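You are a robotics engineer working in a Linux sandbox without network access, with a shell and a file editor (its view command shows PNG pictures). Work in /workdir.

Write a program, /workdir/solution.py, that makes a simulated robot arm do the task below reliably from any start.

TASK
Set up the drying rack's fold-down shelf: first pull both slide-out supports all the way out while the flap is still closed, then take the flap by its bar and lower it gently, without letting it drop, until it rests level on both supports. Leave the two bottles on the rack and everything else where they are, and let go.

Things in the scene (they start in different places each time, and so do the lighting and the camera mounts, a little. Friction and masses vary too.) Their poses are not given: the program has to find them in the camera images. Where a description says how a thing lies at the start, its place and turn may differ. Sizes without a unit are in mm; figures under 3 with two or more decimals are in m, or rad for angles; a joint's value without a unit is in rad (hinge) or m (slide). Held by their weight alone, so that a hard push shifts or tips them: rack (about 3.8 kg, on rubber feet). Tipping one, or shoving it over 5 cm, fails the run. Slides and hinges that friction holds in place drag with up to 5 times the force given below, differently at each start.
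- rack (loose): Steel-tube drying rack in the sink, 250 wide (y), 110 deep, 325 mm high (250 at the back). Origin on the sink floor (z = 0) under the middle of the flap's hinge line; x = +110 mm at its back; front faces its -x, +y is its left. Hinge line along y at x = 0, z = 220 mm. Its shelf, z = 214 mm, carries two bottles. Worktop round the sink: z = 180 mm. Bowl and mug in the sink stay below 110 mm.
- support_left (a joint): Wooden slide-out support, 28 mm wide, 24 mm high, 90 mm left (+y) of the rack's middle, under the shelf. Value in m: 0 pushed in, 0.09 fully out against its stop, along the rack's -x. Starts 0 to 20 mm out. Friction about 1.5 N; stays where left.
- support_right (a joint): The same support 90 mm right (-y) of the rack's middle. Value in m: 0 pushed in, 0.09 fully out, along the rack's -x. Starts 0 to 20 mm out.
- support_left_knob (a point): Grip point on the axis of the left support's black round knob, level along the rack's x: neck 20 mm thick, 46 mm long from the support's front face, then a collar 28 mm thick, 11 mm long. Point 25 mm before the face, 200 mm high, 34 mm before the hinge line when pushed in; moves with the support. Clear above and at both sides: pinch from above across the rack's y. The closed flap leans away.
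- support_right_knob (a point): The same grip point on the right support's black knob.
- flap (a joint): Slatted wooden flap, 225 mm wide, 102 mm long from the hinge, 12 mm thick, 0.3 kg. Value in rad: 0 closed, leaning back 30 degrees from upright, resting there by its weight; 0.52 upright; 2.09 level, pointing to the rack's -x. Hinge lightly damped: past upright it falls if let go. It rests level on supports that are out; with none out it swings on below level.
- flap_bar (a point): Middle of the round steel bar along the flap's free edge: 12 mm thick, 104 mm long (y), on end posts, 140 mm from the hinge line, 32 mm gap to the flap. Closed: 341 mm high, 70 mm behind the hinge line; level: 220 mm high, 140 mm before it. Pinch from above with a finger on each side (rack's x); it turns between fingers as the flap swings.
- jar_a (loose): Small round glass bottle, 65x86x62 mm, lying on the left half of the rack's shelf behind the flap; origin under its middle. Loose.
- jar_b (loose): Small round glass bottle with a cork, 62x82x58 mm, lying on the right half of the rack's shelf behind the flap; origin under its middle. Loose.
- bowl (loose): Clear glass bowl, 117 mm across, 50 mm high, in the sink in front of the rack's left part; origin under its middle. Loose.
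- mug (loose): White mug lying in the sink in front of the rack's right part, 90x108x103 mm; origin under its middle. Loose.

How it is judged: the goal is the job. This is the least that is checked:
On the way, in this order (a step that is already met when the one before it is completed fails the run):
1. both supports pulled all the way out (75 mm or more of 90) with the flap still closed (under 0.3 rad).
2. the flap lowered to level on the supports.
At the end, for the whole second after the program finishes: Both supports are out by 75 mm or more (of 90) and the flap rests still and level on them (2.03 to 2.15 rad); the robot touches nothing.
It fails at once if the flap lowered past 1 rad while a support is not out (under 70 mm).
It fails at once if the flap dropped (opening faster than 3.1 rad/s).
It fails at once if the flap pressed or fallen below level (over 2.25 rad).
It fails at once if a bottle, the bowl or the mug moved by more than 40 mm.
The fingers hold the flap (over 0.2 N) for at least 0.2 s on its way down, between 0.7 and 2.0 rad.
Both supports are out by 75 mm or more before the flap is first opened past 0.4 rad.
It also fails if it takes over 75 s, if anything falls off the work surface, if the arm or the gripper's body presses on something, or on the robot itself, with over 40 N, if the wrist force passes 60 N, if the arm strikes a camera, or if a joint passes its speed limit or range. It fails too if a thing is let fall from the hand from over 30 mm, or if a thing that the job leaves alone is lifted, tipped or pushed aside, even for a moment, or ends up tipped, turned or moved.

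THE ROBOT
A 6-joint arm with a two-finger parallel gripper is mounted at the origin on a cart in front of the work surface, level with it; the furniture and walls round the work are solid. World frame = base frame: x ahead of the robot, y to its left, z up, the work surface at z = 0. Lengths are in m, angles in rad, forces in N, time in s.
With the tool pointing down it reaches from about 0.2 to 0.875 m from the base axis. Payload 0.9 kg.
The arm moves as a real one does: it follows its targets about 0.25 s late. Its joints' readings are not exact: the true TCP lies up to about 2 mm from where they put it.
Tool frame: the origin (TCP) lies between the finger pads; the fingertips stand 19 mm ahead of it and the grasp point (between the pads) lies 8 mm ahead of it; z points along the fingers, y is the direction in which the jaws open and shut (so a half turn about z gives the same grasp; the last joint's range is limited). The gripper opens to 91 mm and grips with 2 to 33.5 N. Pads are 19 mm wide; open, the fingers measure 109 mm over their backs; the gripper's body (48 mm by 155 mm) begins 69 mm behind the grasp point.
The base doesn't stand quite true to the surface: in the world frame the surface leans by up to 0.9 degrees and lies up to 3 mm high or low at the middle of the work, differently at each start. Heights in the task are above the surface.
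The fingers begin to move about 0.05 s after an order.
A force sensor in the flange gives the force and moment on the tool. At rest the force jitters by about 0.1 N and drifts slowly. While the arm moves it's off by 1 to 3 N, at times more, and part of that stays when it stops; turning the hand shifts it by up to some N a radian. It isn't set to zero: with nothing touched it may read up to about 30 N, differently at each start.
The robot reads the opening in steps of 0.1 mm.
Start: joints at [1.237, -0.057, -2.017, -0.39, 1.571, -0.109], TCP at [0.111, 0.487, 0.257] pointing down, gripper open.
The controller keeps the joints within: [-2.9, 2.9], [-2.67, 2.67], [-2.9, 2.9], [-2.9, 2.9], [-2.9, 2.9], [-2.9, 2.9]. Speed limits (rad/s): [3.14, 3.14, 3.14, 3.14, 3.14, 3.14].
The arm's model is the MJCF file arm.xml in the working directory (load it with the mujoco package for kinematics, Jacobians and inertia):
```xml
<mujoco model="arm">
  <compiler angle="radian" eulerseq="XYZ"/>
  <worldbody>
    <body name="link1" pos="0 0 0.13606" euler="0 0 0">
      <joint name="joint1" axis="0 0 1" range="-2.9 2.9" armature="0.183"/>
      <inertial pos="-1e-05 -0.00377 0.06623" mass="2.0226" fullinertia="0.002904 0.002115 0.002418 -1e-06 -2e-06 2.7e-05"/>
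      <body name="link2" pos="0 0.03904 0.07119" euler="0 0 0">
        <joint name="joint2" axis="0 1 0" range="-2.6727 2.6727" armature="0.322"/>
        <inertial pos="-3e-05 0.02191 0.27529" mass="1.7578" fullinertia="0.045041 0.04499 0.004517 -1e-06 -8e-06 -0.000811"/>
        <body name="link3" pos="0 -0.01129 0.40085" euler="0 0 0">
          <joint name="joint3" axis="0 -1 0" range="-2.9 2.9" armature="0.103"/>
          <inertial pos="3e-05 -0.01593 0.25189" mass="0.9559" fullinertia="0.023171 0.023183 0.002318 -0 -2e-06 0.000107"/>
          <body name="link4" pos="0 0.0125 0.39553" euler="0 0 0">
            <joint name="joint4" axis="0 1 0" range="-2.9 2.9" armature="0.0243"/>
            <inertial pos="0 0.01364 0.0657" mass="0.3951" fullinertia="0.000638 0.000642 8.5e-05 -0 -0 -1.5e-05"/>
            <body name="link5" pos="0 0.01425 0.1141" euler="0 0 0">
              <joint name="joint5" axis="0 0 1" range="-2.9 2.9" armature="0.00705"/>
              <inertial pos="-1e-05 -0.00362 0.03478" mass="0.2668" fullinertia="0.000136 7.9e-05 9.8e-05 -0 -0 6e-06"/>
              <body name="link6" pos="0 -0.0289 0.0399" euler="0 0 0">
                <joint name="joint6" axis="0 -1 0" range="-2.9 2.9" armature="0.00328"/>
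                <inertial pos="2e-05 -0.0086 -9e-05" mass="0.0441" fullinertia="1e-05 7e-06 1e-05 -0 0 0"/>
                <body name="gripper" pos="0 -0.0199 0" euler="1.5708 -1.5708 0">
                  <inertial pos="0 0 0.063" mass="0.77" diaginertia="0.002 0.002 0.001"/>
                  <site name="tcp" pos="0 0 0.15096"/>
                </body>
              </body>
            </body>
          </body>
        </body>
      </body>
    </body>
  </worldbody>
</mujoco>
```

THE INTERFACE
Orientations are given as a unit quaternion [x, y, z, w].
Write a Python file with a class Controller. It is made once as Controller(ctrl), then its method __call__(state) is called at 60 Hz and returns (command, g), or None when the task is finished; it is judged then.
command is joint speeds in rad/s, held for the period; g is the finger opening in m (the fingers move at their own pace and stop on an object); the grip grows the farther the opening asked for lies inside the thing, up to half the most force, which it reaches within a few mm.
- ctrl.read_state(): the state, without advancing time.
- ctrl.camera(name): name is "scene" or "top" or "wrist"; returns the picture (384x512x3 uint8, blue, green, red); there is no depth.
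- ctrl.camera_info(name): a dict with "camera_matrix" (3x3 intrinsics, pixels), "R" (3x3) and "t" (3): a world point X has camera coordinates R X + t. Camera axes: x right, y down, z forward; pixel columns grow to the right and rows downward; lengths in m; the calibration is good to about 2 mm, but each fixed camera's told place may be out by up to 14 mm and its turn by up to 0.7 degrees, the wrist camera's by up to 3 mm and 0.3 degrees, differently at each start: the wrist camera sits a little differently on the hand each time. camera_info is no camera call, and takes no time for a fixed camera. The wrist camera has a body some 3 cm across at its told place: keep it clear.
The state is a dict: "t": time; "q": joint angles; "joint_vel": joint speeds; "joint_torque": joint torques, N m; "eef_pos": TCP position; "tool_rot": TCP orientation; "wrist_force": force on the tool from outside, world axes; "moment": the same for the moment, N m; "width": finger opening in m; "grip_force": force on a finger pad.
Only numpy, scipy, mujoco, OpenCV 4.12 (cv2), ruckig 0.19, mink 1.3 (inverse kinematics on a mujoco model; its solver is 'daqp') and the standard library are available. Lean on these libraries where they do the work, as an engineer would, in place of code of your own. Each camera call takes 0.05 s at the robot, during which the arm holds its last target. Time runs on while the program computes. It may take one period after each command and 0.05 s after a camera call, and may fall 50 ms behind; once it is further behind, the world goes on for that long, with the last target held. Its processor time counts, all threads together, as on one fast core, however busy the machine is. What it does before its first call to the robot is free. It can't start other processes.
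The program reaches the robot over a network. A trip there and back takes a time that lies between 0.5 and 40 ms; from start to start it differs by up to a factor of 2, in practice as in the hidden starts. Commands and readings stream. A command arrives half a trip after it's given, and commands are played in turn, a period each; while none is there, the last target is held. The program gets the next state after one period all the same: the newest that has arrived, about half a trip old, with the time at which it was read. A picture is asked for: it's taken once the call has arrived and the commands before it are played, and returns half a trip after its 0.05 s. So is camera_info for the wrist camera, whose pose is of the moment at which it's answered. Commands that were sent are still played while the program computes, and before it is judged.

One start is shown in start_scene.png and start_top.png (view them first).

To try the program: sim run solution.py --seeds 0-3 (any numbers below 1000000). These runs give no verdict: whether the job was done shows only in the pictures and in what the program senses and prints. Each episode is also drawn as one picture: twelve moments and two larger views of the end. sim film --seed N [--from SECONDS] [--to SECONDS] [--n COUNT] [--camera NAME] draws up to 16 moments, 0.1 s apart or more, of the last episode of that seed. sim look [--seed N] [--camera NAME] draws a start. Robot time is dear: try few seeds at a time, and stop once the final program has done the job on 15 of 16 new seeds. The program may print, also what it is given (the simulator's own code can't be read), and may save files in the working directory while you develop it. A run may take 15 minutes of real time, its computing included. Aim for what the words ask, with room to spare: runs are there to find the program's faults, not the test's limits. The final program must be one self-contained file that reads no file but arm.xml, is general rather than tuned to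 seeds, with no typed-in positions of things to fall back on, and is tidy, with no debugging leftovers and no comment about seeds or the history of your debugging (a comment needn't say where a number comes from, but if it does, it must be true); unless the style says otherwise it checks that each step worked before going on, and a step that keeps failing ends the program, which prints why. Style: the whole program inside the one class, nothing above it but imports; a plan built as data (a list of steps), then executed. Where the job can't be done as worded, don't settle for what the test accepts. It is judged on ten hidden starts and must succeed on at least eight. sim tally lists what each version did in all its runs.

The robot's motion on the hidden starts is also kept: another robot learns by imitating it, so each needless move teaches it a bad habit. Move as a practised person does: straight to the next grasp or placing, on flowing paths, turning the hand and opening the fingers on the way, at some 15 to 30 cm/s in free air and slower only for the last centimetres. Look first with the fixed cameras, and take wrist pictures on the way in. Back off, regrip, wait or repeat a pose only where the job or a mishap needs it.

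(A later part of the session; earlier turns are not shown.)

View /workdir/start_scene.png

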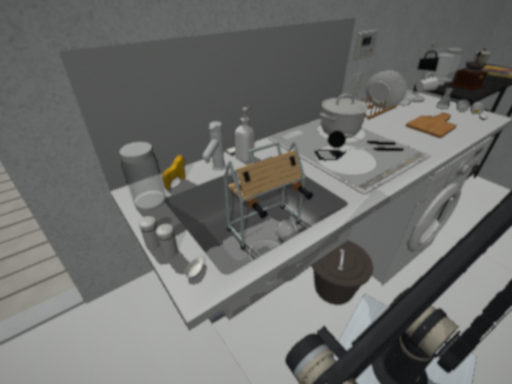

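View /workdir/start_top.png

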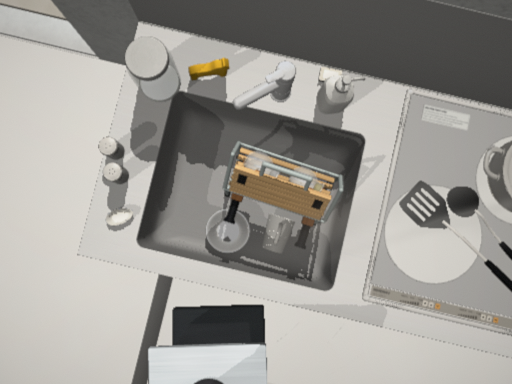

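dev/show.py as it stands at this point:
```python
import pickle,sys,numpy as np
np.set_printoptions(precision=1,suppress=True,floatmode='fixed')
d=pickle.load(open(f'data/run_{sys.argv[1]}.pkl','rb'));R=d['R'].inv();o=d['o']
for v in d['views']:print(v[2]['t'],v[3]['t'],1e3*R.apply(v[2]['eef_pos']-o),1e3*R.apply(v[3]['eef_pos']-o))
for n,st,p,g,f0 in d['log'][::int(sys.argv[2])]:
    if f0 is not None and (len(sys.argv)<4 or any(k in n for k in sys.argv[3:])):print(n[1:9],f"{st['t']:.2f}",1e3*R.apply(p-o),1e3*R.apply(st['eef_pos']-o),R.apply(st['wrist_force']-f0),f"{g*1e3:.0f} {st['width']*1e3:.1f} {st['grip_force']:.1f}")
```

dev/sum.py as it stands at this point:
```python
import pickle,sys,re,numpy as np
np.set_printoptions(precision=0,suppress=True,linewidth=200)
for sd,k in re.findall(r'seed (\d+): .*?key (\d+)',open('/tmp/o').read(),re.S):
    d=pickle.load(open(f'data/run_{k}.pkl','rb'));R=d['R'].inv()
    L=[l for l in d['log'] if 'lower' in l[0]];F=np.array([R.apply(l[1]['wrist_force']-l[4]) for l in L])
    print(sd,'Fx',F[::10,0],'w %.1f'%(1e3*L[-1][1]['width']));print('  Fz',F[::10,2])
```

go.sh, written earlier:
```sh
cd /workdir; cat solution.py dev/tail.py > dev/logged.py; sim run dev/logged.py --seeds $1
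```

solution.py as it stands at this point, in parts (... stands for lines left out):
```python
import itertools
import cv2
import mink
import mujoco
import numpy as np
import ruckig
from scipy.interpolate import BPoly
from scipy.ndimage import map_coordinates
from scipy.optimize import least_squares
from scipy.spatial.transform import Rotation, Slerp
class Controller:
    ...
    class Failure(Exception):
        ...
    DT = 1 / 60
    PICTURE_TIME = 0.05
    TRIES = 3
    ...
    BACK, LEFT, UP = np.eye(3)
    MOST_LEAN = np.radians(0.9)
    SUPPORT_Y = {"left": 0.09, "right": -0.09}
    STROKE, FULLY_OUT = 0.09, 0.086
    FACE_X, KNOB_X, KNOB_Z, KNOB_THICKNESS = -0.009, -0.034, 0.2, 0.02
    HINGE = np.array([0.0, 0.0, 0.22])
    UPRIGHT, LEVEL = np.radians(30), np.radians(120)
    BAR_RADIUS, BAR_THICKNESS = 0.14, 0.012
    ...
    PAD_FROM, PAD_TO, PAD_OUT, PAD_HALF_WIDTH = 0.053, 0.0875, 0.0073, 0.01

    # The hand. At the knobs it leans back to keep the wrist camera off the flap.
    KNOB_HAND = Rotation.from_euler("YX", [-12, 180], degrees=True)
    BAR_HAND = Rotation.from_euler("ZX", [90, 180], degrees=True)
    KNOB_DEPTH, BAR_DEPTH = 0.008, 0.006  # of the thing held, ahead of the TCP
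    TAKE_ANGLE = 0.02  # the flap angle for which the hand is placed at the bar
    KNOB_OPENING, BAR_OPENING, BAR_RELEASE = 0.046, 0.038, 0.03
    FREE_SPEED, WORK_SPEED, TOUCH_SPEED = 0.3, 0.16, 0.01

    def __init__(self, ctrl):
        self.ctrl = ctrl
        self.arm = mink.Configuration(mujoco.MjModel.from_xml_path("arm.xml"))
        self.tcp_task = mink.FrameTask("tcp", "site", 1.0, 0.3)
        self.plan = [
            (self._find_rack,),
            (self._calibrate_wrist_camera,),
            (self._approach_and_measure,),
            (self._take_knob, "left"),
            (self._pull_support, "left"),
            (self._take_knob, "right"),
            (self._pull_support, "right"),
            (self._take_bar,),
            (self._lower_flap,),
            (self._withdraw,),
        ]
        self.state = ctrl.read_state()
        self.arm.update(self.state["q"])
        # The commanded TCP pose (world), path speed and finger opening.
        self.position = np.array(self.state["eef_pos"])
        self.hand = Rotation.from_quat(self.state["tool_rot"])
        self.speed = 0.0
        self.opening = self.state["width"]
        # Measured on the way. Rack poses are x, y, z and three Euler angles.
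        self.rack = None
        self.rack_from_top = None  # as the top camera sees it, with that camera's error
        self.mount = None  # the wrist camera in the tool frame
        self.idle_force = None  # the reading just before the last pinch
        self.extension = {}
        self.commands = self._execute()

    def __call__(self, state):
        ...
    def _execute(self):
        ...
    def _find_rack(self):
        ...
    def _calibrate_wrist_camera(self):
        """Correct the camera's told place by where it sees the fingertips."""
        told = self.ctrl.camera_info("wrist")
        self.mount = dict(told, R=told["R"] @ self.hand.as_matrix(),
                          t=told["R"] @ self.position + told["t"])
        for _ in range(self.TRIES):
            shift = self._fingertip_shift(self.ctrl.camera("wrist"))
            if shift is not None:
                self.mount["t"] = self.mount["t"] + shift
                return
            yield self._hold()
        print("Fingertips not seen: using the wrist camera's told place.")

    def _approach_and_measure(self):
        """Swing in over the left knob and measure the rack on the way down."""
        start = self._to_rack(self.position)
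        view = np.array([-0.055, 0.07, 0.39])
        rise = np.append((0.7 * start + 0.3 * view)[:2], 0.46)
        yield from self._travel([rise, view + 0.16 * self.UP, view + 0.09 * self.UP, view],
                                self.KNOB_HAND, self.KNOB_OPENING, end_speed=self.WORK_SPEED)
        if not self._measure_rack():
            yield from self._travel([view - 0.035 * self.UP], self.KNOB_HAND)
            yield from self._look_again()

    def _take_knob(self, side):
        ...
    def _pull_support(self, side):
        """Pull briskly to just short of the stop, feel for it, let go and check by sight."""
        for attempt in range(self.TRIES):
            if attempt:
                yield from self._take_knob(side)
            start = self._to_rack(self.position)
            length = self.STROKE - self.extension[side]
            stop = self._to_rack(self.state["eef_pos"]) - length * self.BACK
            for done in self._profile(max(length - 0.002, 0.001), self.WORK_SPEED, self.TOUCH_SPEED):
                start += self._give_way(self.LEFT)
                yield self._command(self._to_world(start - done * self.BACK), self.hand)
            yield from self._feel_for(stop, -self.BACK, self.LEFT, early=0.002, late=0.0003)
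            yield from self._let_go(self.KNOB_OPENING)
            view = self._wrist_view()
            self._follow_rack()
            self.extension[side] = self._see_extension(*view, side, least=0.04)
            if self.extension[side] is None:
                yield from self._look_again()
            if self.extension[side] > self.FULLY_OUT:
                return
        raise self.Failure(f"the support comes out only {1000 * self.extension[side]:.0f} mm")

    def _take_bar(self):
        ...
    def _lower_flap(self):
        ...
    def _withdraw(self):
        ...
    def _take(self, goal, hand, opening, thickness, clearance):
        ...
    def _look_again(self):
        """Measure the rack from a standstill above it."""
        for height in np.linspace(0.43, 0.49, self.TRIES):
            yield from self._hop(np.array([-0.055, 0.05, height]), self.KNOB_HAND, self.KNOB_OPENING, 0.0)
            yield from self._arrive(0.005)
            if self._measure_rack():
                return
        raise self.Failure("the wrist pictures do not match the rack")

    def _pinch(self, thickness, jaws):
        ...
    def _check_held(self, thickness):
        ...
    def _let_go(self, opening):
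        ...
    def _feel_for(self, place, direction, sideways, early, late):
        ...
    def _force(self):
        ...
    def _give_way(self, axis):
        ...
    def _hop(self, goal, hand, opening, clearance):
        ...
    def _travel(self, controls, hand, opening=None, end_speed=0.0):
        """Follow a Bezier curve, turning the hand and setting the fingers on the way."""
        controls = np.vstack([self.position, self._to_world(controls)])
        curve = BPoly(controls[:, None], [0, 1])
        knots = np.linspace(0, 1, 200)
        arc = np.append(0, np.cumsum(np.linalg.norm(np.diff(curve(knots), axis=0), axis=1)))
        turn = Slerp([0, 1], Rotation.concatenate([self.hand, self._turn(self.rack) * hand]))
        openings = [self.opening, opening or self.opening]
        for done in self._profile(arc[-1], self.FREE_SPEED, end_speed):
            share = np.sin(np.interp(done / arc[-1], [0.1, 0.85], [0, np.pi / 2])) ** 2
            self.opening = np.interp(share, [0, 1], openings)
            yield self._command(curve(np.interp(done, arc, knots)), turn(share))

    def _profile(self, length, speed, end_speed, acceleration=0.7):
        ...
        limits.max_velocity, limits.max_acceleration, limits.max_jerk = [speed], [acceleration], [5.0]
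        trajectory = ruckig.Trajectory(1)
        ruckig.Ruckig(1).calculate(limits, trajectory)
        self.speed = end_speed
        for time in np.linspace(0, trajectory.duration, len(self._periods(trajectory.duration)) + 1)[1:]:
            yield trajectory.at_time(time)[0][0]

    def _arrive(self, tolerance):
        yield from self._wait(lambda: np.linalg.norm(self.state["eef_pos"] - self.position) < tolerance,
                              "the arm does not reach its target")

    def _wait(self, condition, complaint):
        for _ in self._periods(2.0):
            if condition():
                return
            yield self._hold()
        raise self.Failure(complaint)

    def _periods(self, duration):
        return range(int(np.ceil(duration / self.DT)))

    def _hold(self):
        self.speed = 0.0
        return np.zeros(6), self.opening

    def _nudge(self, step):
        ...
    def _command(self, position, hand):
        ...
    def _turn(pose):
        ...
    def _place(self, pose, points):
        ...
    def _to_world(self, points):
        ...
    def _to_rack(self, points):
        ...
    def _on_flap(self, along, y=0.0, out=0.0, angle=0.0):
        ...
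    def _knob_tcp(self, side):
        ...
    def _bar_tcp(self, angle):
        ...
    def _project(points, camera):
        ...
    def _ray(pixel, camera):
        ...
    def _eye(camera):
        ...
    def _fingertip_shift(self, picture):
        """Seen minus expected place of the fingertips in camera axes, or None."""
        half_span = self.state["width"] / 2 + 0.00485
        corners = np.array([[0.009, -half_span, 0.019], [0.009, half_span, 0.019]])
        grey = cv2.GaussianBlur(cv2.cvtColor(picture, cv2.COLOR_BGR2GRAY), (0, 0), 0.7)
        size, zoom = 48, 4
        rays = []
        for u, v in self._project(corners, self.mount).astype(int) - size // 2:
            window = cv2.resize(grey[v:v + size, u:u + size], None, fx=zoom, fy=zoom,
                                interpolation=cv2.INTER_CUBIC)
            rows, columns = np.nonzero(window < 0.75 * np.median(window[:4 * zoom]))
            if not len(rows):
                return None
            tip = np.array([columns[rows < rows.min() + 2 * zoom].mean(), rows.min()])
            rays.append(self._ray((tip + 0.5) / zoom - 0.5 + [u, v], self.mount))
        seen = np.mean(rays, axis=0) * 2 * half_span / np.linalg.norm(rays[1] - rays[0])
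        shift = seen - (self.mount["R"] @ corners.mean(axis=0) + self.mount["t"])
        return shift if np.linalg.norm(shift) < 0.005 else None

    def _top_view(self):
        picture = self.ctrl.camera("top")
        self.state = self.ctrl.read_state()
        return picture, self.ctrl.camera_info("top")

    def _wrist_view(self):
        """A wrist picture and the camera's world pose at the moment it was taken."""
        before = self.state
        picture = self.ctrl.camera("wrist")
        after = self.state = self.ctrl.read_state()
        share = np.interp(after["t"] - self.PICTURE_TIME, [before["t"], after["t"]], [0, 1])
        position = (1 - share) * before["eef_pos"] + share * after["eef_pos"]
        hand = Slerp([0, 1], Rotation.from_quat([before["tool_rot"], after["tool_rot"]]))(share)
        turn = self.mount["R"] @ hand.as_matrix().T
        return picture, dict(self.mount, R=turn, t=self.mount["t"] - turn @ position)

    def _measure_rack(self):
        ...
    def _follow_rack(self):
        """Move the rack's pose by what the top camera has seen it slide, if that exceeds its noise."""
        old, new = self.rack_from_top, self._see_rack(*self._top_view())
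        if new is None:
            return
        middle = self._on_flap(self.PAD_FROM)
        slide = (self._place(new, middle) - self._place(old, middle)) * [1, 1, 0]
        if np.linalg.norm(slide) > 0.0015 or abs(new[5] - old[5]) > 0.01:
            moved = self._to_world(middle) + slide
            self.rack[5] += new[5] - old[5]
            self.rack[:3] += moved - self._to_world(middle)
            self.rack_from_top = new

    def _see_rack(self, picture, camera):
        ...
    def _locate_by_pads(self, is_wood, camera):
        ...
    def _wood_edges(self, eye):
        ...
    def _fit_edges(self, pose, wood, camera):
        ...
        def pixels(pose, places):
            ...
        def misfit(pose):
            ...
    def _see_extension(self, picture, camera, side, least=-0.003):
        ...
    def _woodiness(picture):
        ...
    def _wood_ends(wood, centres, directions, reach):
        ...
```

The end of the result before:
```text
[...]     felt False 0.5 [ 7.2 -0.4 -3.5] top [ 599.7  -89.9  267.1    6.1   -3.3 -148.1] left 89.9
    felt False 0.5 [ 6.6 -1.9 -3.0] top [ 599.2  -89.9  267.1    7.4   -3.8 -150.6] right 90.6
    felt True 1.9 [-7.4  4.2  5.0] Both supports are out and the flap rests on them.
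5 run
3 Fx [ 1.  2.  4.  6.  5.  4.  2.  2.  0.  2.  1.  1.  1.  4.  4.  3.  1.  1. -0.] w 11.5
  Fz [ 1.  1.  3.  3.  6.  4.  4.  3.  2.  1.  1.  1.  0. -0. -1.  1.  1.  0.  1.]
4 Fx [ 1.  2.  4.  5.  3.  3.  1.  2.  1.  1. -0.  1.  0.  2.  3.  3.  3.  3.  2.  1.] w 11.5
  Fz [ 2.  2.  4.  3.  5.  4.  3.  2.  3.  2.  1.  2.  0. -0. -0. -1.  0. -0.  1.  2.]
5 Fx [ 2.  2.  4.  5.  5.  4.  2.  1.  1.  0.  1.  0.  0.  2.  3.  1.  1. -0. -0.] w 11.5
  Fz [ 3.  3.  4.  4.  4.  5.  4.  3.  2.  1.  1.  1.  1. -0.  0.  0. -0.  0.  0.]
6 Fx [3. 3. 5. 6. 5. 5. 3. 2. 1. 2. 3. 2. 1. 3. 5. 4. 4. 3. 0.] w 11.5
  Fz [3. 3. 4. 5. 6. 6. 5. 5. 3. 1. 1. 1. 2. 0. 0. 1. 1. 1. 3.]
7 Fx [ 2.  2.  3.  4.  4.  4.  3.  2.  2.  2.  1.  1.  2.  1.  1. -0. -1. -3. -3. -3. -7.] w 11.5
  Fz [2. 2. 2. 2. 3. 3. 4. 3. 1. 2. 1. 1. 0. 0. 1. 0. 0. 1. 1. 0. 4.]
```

```bash
cd /workdir; python - <<'E'
import pickle,numpy as np,glob
np.set_printoptions(precision=1,suppress=True)
for f in glob.glob('data/run*'):
    d=pickle.load(open(f,'rb'));L=d['log'];m=d['mount']
    print(f,1e3*(-m['R'].T@m['t'])-[71.19,21.3,-131.1],L[0][1]['q']*1e3,[(round(a[1]['t'],1),1e3*(a[1]['eef_pos']-a[2])) for a,b in zip(L,L[1:]) if a[0]!=b[0] and 'take' in a[0]])
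E
python dev/show.py 81554356 6 take pull | head -80
```

```text
data/run_88409361.pkl [-0.6 -1.1  1.3] [ 1235.5   -57.1 -2017.4  -386.8  1567.7  -109. ] [(4.9, array([0.8, 0.2, 1.7])), (8.6, array([1.1, 0.1, 2. ])), (12.7, array([1.1, 1. , 1.9]))]
data/run_87336213.pkl [-2.8 -1.8 -1.3] [ 1238.1   -57.1 -2017.4  -386.9  1573.5  -109.2] [(4.8, array([ 1.1, -0. ,  1.8])), (8.6, array([0.9, 0.4, 1.6])), (12.6, array([ 0.5, -1.9,  2.5]))]
data/run_92136590.pkl [ 1.9 -1.5 -0.9] [ 1236.8   -57.1 -2017.4  -386.8  1571.   -109.3] [(4.9, array([ 0.7, -0.3,  1.7])), (8.6, array([1.1, 0.8, 1.6])), (12.8, array([ 1.1, -0.9,  2.7]))]
data/run_81554356.pkl [-0.6 -0.4  1. ] [ 1235.5   -54.9 -2020.   -386.9  1568.4  -109.2] [(5.0, array([ 1.4, -0. ,  3.2])), (9.2, array([1.7, 0. , 3.2])), (13.8, array([1.5, 1.1, 3.8]))]
data/run_91600741.pkl [0.5 0.9 0.7] [ 1238.1   -57.1 -2017.4  -386.9  1573.9  -109.5] [(4.7, array([ 0.7, -1. ,  1.4])), (8.2, array([ 0. , -1.3,  1.6])), (12.4, array([ 0.6, -2. ,  2.1]))]
data/run_80665766.pkl [-0.3 -2.   2.2] [ 1238.1   -57.1 -2017.4  -386.9  1573.9  -109.4] [(5.0, array([ 0.7, -0.4,  1.3])), (8.7, array([ 0.3, -0.5,  1.5])), (13.0, array([ 0.6, -1.7,  2.5]))]
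data/run_86134532.pkl [-1.1 -1.2 -2.2] [ 1238.1   -57.1 -2017.4  -386.8  1573.8  -109.3] [(4.8, array([ 0.7, -0.4,  1.2])), (8.6, array([ 0.2, -0.8,  1.5])), (12.7, array([ 0.3, -3.1,  2.1]))]
3.1333 3.225 [-65.1  81.9 449.9] [-58.2  75.4 431.3]
6.6083 6.7 [-125.9   90.5  210.5] [-127.8   93.3  210.1]
10.8417 10.9417 [-125.8  -89.4  210.5] [-127.6  -89.2  209.8]
take_kno 4.89 [-40.2  90.0 207.8] [-38.8  91.4 211.2] [ 0.0 -0.1  0.2] 15 28.0 0.0
take_kno 4.99 [-40.2  90.0 207.8] [-38.9  91.4 211.0] [ 0.0 -0.0  0.3] 15 25.6 0.0
pull_sup 5.09 [-40.3  90.0 207.8] [-38.8  90.3 211.0] [-0.8 -0.3  0.8] 15 19.5 16.7
pull_sup 5.19 [-42.9  90.0 207.8] [-38.8  90.4 211.0] [ 0.1 -0.4  0.2] 15 19.5 16.7
pull_sup 5.29 [-51.7  90.0 207.8] [-38.8  90.4 211.0] [ 0.3 -0.4  0.5] 15 19.5 16.7
pull_sup 5.39 [-66.0  90.0 207.8] [-39.6  90.3 210.9] [ 5.2  0.1 -0.9] 15 19.5 16.7
pull_sup 5.49 [-81.8  90.0 207.8] [-44.7  90.3 210.9] [ 5.1  0.7 -1.3] 15 19.5 16.7
pull_sup 5.59 [-97.6  90.0 207.8] [-54.4  90.3 210.9] [ 5.6  0.7 -2.7] 15 19.5 16.7
pull_sup 5.69 [-111.8   90.0  207.8] [-67.1  90.3 210.8] [ 5.8  0.2 -2.5] 15 19.5 16.7
pull_sup 5.79 [-120.4   90.0  207.8] [-81.4  90.4 210.8] [ 4.7  0.2 -2.4] 15 19.5 16.7
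pull_sup 5.89 [-123.3   90.0  207.8] [-95.6  90.4 210.7] [ 4.8  0.7 -2.2] 15 19.5 16.7
pull_sup 5.99 [-124.3   90.0  207.8] [-107.1   90.4  210.7] [ 4.6 -0.0 -2.2] 15 19.5 16.7
pull_sup 6.09 [-125.3   90.0  207.8] [-114.7   90.4  210.6] [ 4.4  0.1 -2.5] 15 19.5 16.7
pull_sup 6.19 [-126.3   90.0  207.8] [-119.1   90.5  210.6] [ 4.4  0.4 -2.4] 15 19.5 16.7
pull_sup 6.29 [-127.3   90.0  207.8] [-121.7   90.5  210.6] [ 4.0 -0.0 -1.9] 15 19.5 16.7
pull_sup 6.39 [-128.3   90.0  207.8] [-123.4   90.5  210.6] [ 4.5 -0.4 -2.1] 15 19.5 16.7
pull_sup 6.49 [-129.2   90.0  207.8] [-124.7   90.5  210.6] [ 7.2 -0.4 -3.5] 46 19.5 16.7
pull_sup 6.59 [-129.2   90.0  207.8] [-125.5   90.3  210.6] [ 9.1 -1.7 -4.5] 46 19.6 5.9
take_kno 6.88 [-129.2   90.0  208.7] [-128.3   93.0  210.5] [ 0.5 -0.3 -0.4] 46 45.4 0.0
take_kno 6.97 [-129.2   90.0  214.3] [-128.3   92.7  210.6] [ 0.1 -0.4 -0.0] 46 45.9 0.0
take_kno 7.08 [-128.9   89.5  226.7] [-128.6   92.3  210.7] [ 0.4 -0.3 -0.5] 46 46.0 0.0
take_kno 7.17 [-126.7   85.1  245.4] [-129.3   91.7  212.7] [ 0.0 -0.0 -0.7] 46 46.0 0.0
take_kno 7.28 [-118.7   68.9  263.8] [-128.7   91.0  220.8] [ 0.7  0.3 -0.2] 46 46.0 0.0
take_kno 7.38 [-106.3   44.2  274.3] [-126.8   88.1  234.0] [-0.7  0.6 -0.4] 46 46.0 0.0
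take_kno 7.47 [-93.2  17.8 278.8] [-121.6   79.1  249.7] [-0.4  0.7 -0.9] 46 46.0 0.0
take_kno 7.58 [-79.8  -8.9 279.4] [-113.0   62.9  263.4] [-0.0  0.6 -0.5] 46 46.0 0.0
take_kno 7.67 [-66.6 -35.5 276.3] [-102.1   41.6  273.7] [ 0.4  1.2 -0.9] 46 46.0 0.0
take_kno 7.78 [-53.8 -61.2 268.2] [-90.0  17.5 278.9] [ 0.9  0.5 -0.3] 46 46.0 0.0
take_kno 7.88 [-43.8 -81.2 252.2] [-77.4  -8.6 279.7] [0.3 0.7 1.0] 46 46.0 0.0
take_kno 7.97 [-40.0 -88.8 232.4] [-64.7 -34.7 276.1] [-0.3 -0.4  1.9] 46 46.0 0.0
take_kno 8.07 [-39.4 -89.9 217.6] [-53.6 -58.8 266.6] [-0.8 -1.3  1.0] 46 46.0 0.0
take_kno 8.18 [-39.4 -90.0 209.8] [-45.9 -74.9 252.3] [-0.6 -0.6 -1.3] 46 46.0 0.0
take_kno 8.28 [-39.4 -90.0 207.9] [-41.2 -84.1 238.3] [ 0.5 -0.7 -0.7] 46 46.0 0.0
take_kno 8.38 [-39.4 -90.0 207.8] [-39.4 -88.4 226.4] [ 0.1 -0.6 -1.8] 46 46.0 0.0
take_kno 8.47 [-39.4 -90.0 207.8] [-38.5 -89.6 218.9] [-0.2 -0.1 -0.6] 28 46.0 0.0
take_kno 8.57 [-39.4 -90.0 207.8] [-38.0 -89.5 215.0] [ 0.1 -0.4 -0.0] 28 45.8 0.0
take_kno 8.68 [-39.4 -90.0 207.8] [-37.6 -88.3 213.0] [ 0.0 -0.3 -0.3] 28 35.6 0.0
take_kno 8.78 [-39.4 -90.0 207.8] [-37.6 -88.6 212.0] [ 0.0 -0.8 -0.2] 28 29.0 0.0
take_kno 8.88 [-39.4 -90.0 207.8] [-37.6 -88.5 211.5] [ 0.3 -0.1 -0.3] 28 28.1 0.0
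take_kno 8.97 [-39.4 -90.0 207.8] [-37.6 -88.8 211.2] [ 0.4 -0.0 -0.4] 28 28.0 0.0
take_kno 9.07 [-39.4 -90.0 207.8] [-37.7 -89.0 211.1] [-0.0  0.2  0.0] 15 28.0 0.0
take_kno 9.18 [-39.4 -90.0 207.8] [-37.8 -89.7 211.0] [ 2.2 -3.1 -1.7] 15 20.0 2.1
pull_sup 9.28 [-40.2 -90.0 207.8] [-37.8 -89.8 211.0] [ 0.7 -1.9 -0.6] 15 19.5 16.7
pull_sup 9.38 [-45.8 -90.0 207.8] [-37.8 -89.9 211.0] [ 0.5 -0.7 -0.1] 15 19.5 16.7
pull_sup 9.47 [-57.9 -90.0 207.8] [-37.9 -89.9 211.0] [ 3.7 -1.3 -0.7] 15 19.5 16.7
pull_sup 9.57 [-73.5 -90.0 207.8] [-40.4 -89.9 211.0] [ 7.4 -1.1 -2.4] 15 19.5 16.7
pull_sup 9.68 [-89.3 -90.0 207.8] [-47.7 -89.9 210.9] [ 7.6 -1.5 -2.2] 15 19.5 16.7
pull_sup 9.78 [-104.9  -90.0  207.8] [-59.1 -89.9 210.9] [ 7.5 -1.9 -3.4] 15 19.5 16.7
pull_sup 9.88 [-116.9  -90.0  207.8] [-72.8 -89.9 210.8] [ 8.2 -1.5 -3.4] 15 19.5 16.7
pull_sup 9.97 [-122.4  -90.0  207.8] [-87.5 -89.9 210.8] [ 7.6 -1.9 -4.1] 15 19.5 16.7
pull_sup 10.07 [-123.8  -90.0  207.8] [-100.7  -89.9  210.7] [ 6.4 -1.7 -4.4] 15 19.5 16.7
pull_sup 10.18 [-124.8  -90.0  207.8] [-110.2  -89.9  210.6] [ 6.8 -2.0 -4.0] 15 19.5 16.7
pull_sup 10.28 [-125.8  -90.0  207.8] [-115.9  -89.9  210.6] [ 6.8 -1.7 -3.6] 15 19.5 16.7
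pull_sup 10.38 [-126.8  -90.0  207.8] [-119.2  -89.9  210.6] [ 6.4 -2.1 -3.3] 15 19.5 16.7
pull_sup 10.47 [-127.8  -90.0  207.8] [-121.3  -89.9  210.6] [ 6.8 -1.7 -3.6] 15 19.5 16.7
pull_sup 10.57 [-128.8  -90.0  207.8] [-122.7  -89.9  210.6] [ 6.7 -1.8 -3.1] 15 19.5 16.7
pull_sup 10.68 [-129.8  -90.0  207.8] [-124.0  -89.9  210.6] [ 6.8 -1.7 -3.0] 15 19.5 16.7
pull_sup 10.78 [-130.2  -90.0  207.8] [-125.0  -89.7  210.6] [ 7.1 -2.1 -3.4] 46 19.5 16.7
take_bar 11.06 [-130.2  -90.0  207.9] [-128.2  -89.2  210.2] [ 0.1  0.1 -0.0] 46 44.4 0.0
take_bar 11.16 [-130.2  -90.0  210.6] [-128.4  -89.3  210.5] [ 0.3 -0.1 -0.0] 46 45.8 0.0
take_bar 11.26 [-130.2  -90.0  219.6] [-128.5  -89.3  210.7] [ 0.4 -0.3  0.0] 46 46.0 0.0
take_bar 11.36 [-130.1  -90.0  235.5] [-129.4  -89.1  211.1] [ 0.2 -0.1 -0.4] 46 46.0 0.0
take_bar 11.46 [-129.6  -89.8  258.3] [-129.7  -89.0  216.0] [ 0.3 -0.3 -0.9] 46 46.0 0.0
take_bar 11.56 [-127.9  -89.0  286.6] [-129.2  -89.2  226.9] [-0.5 -0.8 -0.8] 46 46.0 0.0
take_bar 11.66 [-123.6  -87.0  316.0] [-128.5  -89.2  243.4] [-0.5  0.2 -0.7] 45 45.9 0.0
take_bar 11.76 [-115.1  -83.2  344.3] [-126.9  -89.2  265.6] [-0.4 -1.3 -0.3] 44 45.4 0.0
take_bar 11.86 [-101.1  -76.8  369.8] [-123.6  -88.6  291.6] [-0.6  0.1 -0.2] 43 44.6 0.0
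take_bar 11.96 [-81.4 -67.8 390.3] [-117.8  -86.4  319.1] [ 0.9  1.7 -0.5] 42 43.6 0.0
take_bar 12.06 [-57.7 -57.0 404.7] [-108.2  -83.1  346.8] [ 0.4  0.9 -0.9] 41 42.5 0.0
take_bar 12.16 [-31.8 -45.2 413.4] [-94.0 -76.6 371.1] [0.7 2.0 0.4] 40 41.2 0.0
take_bar 12.26 [ -4.9 -33.0 417.0] [-75.3 -68.2 391.0] [0.9 1.9 0.5] 39 40.1 0.0
take_bar 12.36 [ 22.2 -20.7 414.9] [-53.2 -58.2 405.5] [ 1.6  1.9 -0.2] 38 39.1 0.0
take_bar 12.46 [ 47.4  -9.2 405.2] [-28.7 -47.1 414.7] [0.5 2.4 0.5] 38 38.5 0.0
take_bar 12.56 [ 63.1  -2.1 386.2] [ -2.9 -34.9 418.1] [ 0.5  2.3 -0.4] 38 38.1 0.0
take_bar 12.66 [ 67.1  -0.2 367.4] [ 22.5 -21.0 414.8] [ 1.0  5.0 -0.5] 38 38.0 0.0
take_bar 12.76 [ 67.5  -0.0 355.0] [ 42.5 -11.1 403.1] [1.4 4.1 0.2] 38 38.0 0.0
take_bar 12.86 [ 67.6  -0.0 349.4] [ 55.4  -4.8 387.7] [ 1.0  4.6 -0.6] 38 38.0 0.0
```

```bash
cd /workdir; cat dev/ed.py - > dev/edit5.py <<'EOF'
between('        self.arm.update(self.state["q"])','        self.speed = 0.0','''        # The arm may sag a little from its first target, which is what the commands add to.
        at_home = np.allclose(self.state["q"], self.HOME, atol=0.02)
        self.arm.update(self.HOME if at_home else self.state["q"])
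        # The commanded TCP pose (world), path speed and finger opening.
        tcp = self.arm.get_transform_frame_to_world("tcp", "site")
        self.position = np.array(tcp.translation())
        self.hand = Rotation.from_matrix(tcp.rotation().as_matrix())
''')
rep('''    TRIES = 3
''','''    TRIES = 3
    HOME = np.array([1.237, -0.057, -2.017, -0.39, 1.571, -0.109])
''')
rep('''        self.mount = dict(told, R=told["R"] @ self.hand.as_matrix(),
                          t=told["R"] @ self.position + told["t"])''','''        self.state = self.ctrl.read_state()
        self.mount = dict(told, R=told["R"] @ Rotation.from_quat(self.state["tool_rot"]).as_matrix(),
                          t=told["R"] @ self.state["eef_pos"] + told["t"])''')
rep('np.linalg.norm(shift) < 0.005','np.linalg.norm(shift) < 0.006')
rep('''        for attempt in range(self.TRIES):
            if attempt:
                yield from self._take_knob(side)
''','''        for attempt in range(self.TRIES):
            if attempt:
                yield from self._take_knob(side)
''')
rep('''        start = self._to_rack(self.position)
        rise = max(''','''        start = self._to_rack(self.position)
        if np.linalg.norm(goal - start) < 0.02:  # the fingers are round the thing already
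            clearance = 0.0
        rise = max(''')
between('    def _arrive','    def _wait','''    def _arrive(self, tolerance):
        """Wait until the TCP is near its target, or has come to rest within twice the tolerance."""
        def arrived():
            at_rest = np.abs(self.state["joint_vel"][:3]).max() < 0.005
            return np.linalg.norm(self.state["eef_pos"] - self.position) < tolerance * (2 if at_rest else 1)

        yield from self._wait(arrived, "the arm does not reach its target")

''')
open('solution.py','w').write(s)
EOF
python dev/edit5.py
cat solution.py dev/tail.py - > dev/fault.py <<'E'
B2=Controller
class Controller(B2):
    n=0;m=0;k=0
    def _measure_rack(s):
        r=super()._measure_rack(); s.n+=1
        if s.n==2: s.extension['left']+=0.009
        return r and s.n>1
    def _bar_tcp(s,a):
        s.m+=1
        return super()._bar_tcp(a)+(s.m==1)*.03*s.UP
    def _knob_tcp(s,side):
        s.k+=side=='right'
        return super()._knob_tcp(side)+(s.k==1)*.035*s.UP
E
sim run dev/fault.py --seeds 7 | tee /tmp/o; cp $(grep -o '/workdir.*png' /tmp/o) m.png
```

View /workdir/m.png

```text
seed 7: ran (30.79 s)
  peaks (forces smoothed over 0.04 s; joint_speed as a share of its limit): {'wrist_N': 9.19, 'joint_speed': 0.81}
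  printed:
    key 81554356
    top [ 600.2  -90.0  266.8    3.0   -3.0 -150.6] wrist [ 597.5  -88.1  266.0    9.9   -0.4 -152.6] left 4.8 right 3.5
    LOOK AGAIN
    wrist [ 598.0  -88.4  265.6    6.8   -0.5 -153.8] left 5.0 right 3.4
    felt False 0.5 [4.7 2.6 0.7] top [ 600.2  -90.0  267.5    4.1   -2.5 -151.1] left 81.3
    felt False 0.4 [ 6.2  2.2 -4.7] top [ 599.5  -90.2  265.9    6.5   -4.0 -145.3] left 91.3
    LOOK AGAIN
    wrist [ 596.9  -89.0  265.8    7.1   -0.2 -148.2] left 91.3 right 3.4
    felt False 0.5 [ 6.3 -0.0 -1.2] top [ 598.9  -90.1  266.7    7.3   -3.6 -146.8] right 90.0
    LOOK AGAIN
    wrist [ 596.7  -88.7  265.7    5.7   -1.0 -148.6] left 91.5 right 90.9
    felt True -0.2 [-0.5  0.6  5.3] Both supports are out and the flap rests on them.
seed 7 drawn, picture: /workdir/pics/film_26_7.png
1 run
```

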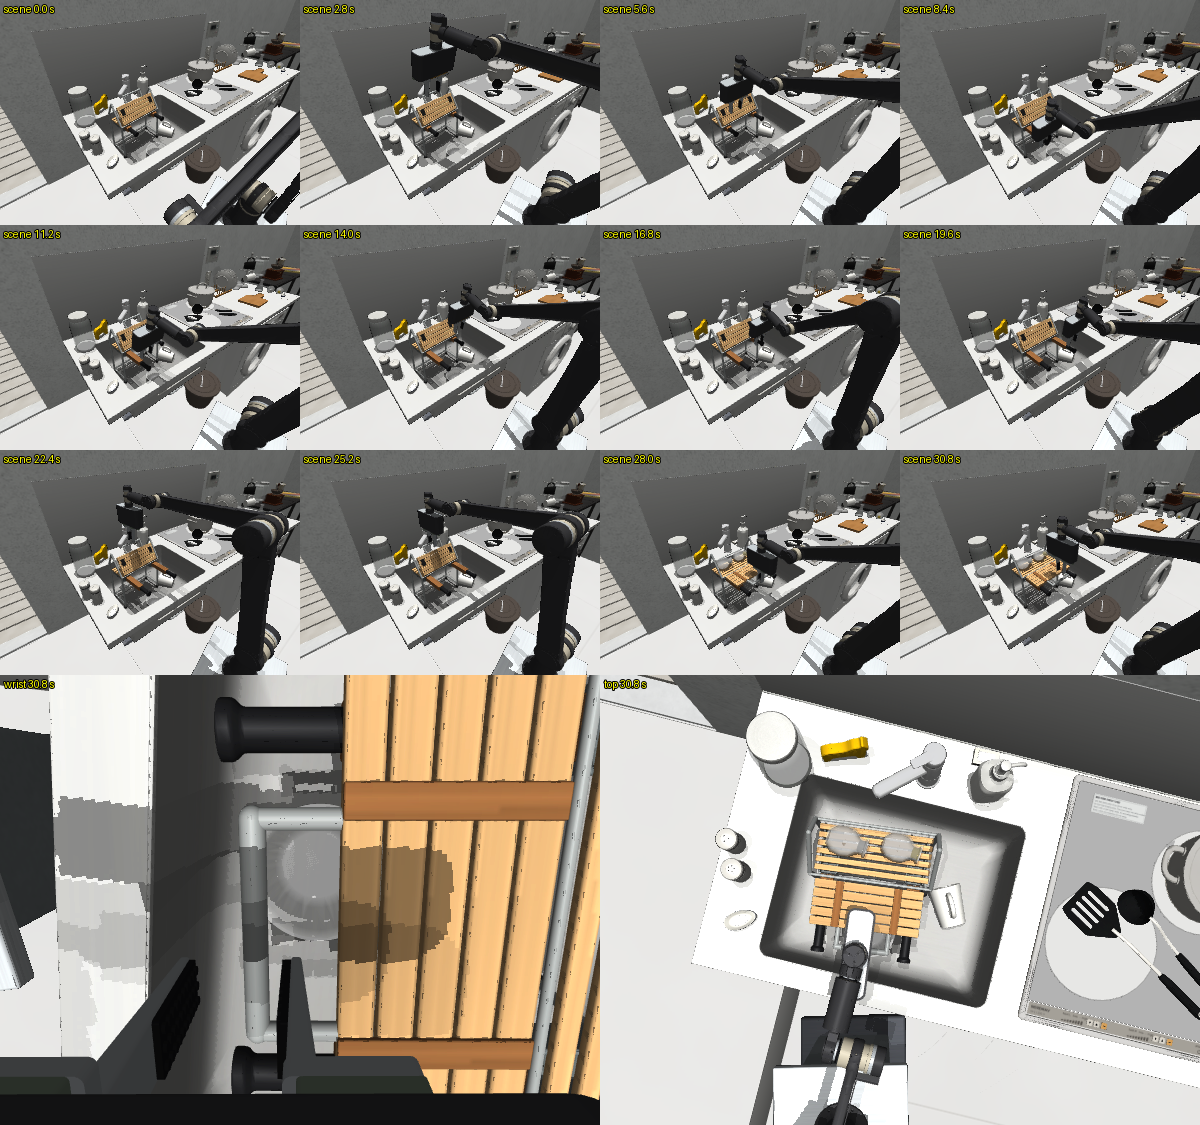

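```bash
cd /workdir; cat dev/ed.py - > dev/edit6.py <<'EOF'
rep('''        turn = Slerp([0, 1], Rotation.concatenate([self.hand, self._turn(self.rack) * hand]))
''','''        hand = self._turn(self.rack) * hand
        turn = Slerp([0, 1], Rotation.concatenate([self.hand, hand]))
        turn_time = (hand * self.hand.inv()).magnitude() / self.TURN_SPEED
        speed = np.clip(arc[-1] / max(turn_time, self.DT), self.WORK_SPEED, self.FREE_SPEED)
''')
rep('self._profile(arc[-1], self.FREE_SPEED, end_speed)','self._profile(arc[-1], speed, end_speed)')
rep('''0.3, 0.16, 0.01
''','''0.3, 0.16, 0.01
    TURN_SPEED = 1.1  # averaged over a move
''')
rep('''            if self._measure_rack():
                return
''','''            if self._measure_rack():
                self.rack_from_top = self._see_rack(*self._top_view())
                return
''')
rep('        if new is None:','        if old is None or new is None:')
open('solution.py','w').write(s)
EOF
python dev/edit6.py; sh dev/go.sh 100-107 > /tmp/o; cp /tmp/o /tmp/o1; grep -v "drawn\|printed\|key" /tmp/o | sed 's/(forces.*limit)//'; python dev/sum.py
```

```text
seed 100: ran (18.7 s)
  peaks : {'wrist_N': 11.64, 'joint_speed': 0.62}
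    top [ 622.6 -131.7  261.2    0.2    4.7 -429.9] wrist [ 627.2 -111.9  260.2   -0.2   15.7 -436.7] left 20.1 right 19.6
    felt False 0.4 [7.0 3.4 0.4] top [ 622.0 -131.7  260.8   -0.5    5.7 -427.5] left 92.2
    felt False 0.3 [5.4 2.2 1.9] top [ 621.9 -131.7  261.5   -0.2    6.1 -427.2] right 90.3
    felt True 7.3 [-2.9 -6.4  5.1] Both supports are out and the flap rests on them.
seed 101: ran (18.01 s)
  peaks : {'wrist_N': 9.03, 'joint_speed': 0.59}
    top [ 583.0 -169.2  261.5   -2.0   -0.6 -383.5] wrist [ 581.7 -164.8  262.7   -3.5    1.4 -381.3] left 9.7 right 6.8
    felt True 0.0 [ 6.6  2.6 -2.2] top [ 582.6 -169.3  259.9   -2.1   -0.5 -379.2] left 89.5
    felt True -0.1 [ 8.1 -1.7 -2.0] top [ 581.8 -168.8  260.8   -2.3   -0.9 -382.5] right 89.9
    felt True 1.5 [-1.4 -0.3  5.9] Both supports are out and the flap rests on them.
seed 102: ran (18.08 s)
  peaks : {'wrist_N': 11.44, 'joint_speed': 0.66}
    top [ 604.2  -48.4  271.6    7.0   -3.6 -518.4] wrist [ 590.3  -55.0  263.9    7.7    6.0 -519.0] left 4.7 right 7.5
    felt True 0.3 [ 6.9  6.3 -0.2] top [ 604.1  -48.4  271.3   10.3   -2.6 -516.9] left 89.6
    felt False 0.4 [3.4 1.2 3.5] top [ 604.0  -48.3  271.2   11.9   -3.0 -517.6] right 89.0
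    felt True 0.2 [ 0.1 -0.4  5.6] Both supports are out and the flap rests on them.
seed 103: ran (17.82 s)
  peaks : {'wrist_N': 10.15, 'joint_speed': 0.62}
    top [ 598.6  -40.5  260.0    2.0   -0.3 -367.5] wrist [ 597.1  -62.4  260.9    6.1    0.7 -369.7] left 3.5 right 0.7
    felt True -0.0 [ 8.2  2.9 -1.2] top [ 598.0  -40.7  260.2    2.8   -1.3 -363.5] left 90.5
    felt False 0.4 [ 7.9 -0.2  0.2] top [ 597.9  -40.2  258.4    2.9   -1.1 -366.5] right 90.2
    felt True 2.0 [-2.7 -6.9  4.6] Both supports are out and the flap rests on them.
seed 104: ran (18.37 s)
  peaks : {'wrist_N': 10.74, 'joint_speed': 0.64}
    top [ 571.4  -84.8  255.7   -0.8    0.6 -486.5] wrist [ 584.5  -89.1  262.2    6.3   13.5 -492.1] left 11.4 right 5.3
    felt False 0.4 [5.9 5.4 2.9] top [ 571.1  -84.7  255.6    0.1   -0.2 -484.5] left 91.6
    felt False 0.4 [ 8.8  2.2 -1.0] top [ 570.8  -84.5  254.3    1.1    0.4 -486.7] right 91.2
    felt True 8.3 [-6.7 -2.5  4.8] Both supports are out and the flap rests on them.
seed 105: ran (18.08 s)
  peaks : {'wrist_N': 8.6, 'joint_speed': 0.59}
    top [ 639.5 -101.9  264.7    3.0   -0.3 -261.0] wrist [ 626.7 -119.1  265.9   -2.1    7.5 -246.1] left 15.4 right 12.8
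    felt False 0.4 [3.0 1.7 5.1] top [ 639.5 -101.9  265.1    3.2   -0.5 -261.0] left 90.1
    felt False 0.5 [ 4.9 -0.7  5.2] top [ 639.4 -101.8  265.2    3.7   -0.3 -260.4] right 90.7
    felt True 0.6 [-1.5 -0.3  4.6] Both supports are out and the flap rests on them.
seed 106: ran (17.97 s)
  peaks : {'wrist_N': 8.54, 'joint_speed': 0.57}
    top [ 585.7 -194.8  260.5    6.6   -2.6 -235.9] wrist [ 588.4 -186.3  262.2    6.3  -10.1 -230.6] left 1.9 right 6.2
    felt False 0.4 [5.2 0.5 4.7] top [ 585.7 -194.8  260.4    6.5   -2.1 -235.9] left 91.4
    felt False 0.5 [ 2.0 -1.0  5.1] top [ 585.6 -194.8  260.4    7.4   -2.4 -236.0] right 90.7
    felt True 0.4 [-2.6 -1.4  4.8] Both supports are out and the flap rests on them.
seed 107: ran (18.13 s)
  peaks : {'wrist_N': 9.87, 'joint_speed': 0.55}
    top [ 577.2 -165.5  259.5   -7.1    0.3  -70.6] wrist [ 578.4 -151.6  263.5   -5.5    3.9  -67.0] left 6.3 right 19.1
    felt False 0.4 [ 4.1 -2.3  3.8] top [ 577.2 -165.6  259.1   -8.8    0.4  -70.2] left 90.5
    felt False 0.5 [ 7.4 -3.4 -1.0] top [ 577.1 -165.5  259.4   -7.4    0.6  -71.1] right 90.9
    felt True 0.6 [-0.3  0.3  4.1] Both supports are out and the flap rests on them.
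8 run
100 Fx [2. 2. 4. 5. 4. 4. 3. 1. 2. 2. 3. 5. 5. 4. 4. 2. 1. 1. 1. 1. 1. 1.] w 10.6
  Fz [ 1.  2.  4.  5.  6.  6.  5.  3.  2.  1. -1. -2. -1. -0.  0. -0.  1.  1.  1.  1.  1.  1.]
101 Fx [ 2.  1.  3.  4.  5.  3.  2. -0.  1.  0.  0.  1.  0.  2.  5.  6.  6.  5.  4.] w 11.5
  Fz [ 2.  2.  4.  3.  5.  6.  5.  3.  1. -0.  1.  0.  1.  0. -0.  0.  1.  0.  1.]
102 Fx [2. 3. 5. 6. 6. 6. 3. 2. 3. 1. 2. 2. 1. 4. 5. 5. 5. 5. 4.] w 11.5
  Fz [3. 4. 5. 5. 6. 6. 6. 5. 3. 3. 1. 1. 1. 0. 0. 0. 1. 1. 1.]
103 Fx [ 1.  2.  4.  5.  5.  3.  2.  0.  2.  1. -0.  1.  0.  3.  4.  4.  3.  2.  2.] w 11.5
  Fz [ 2.  2.  4.  4.  5.  5.  4.  4.  2.  1.  0. -0.  0. -1. -0. -1. -0.  0. -0.]
104 Fx [ 2.  2.  5.  5.  6.  5.  3.  2.  1.  2.  1.  1.  0.  4.  3.  2.  1.  0. -1. -2. -2. -3. -3.] w 10.6
  Fz [2. 3. 4. 4. 5. 5. 5. 4. 2. 2. 0. 2. 1. 0. 1. 1. 1. 1. 1. 1. 1. 1. 1.]
105 Fx [1. 3. 5. 6. 6. 4. 3. 2. 1. 2. 1. 1. 1. 3. 4. 4. 4. 3. 3.] w 11.5
  Fz [ 3.  4.  5.  5.  6.  6.  7.  4.  3. -0.  1.  1.  1. -0.  0.  0.  1.  1.  1.]
106 Fx [ 2.  3.  5.  6.  5.  3.  1.  1.  2.  2.  3.  1.  1.  4.  4.  4.  3.  2. -1.] w 11.5
  Fz [4. 4. 5. 5. 5. 5. 4. 3. 2. 1. 1. 1. 1. 0. 1. 0. 0. 0. 3.]
107 Fx [3. 3. 4. 6. 5. 3. 2. 2. 2. 1. 2. 2. 1. 2. 4. 4. 3. 3. 3.] w 11.5
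  Fz [ 4.  4.  5.  5.  6.  5.  5.  4.  2.  1.  1.  1.  1.  0.  1. -0.  0.  1.  1.]
```

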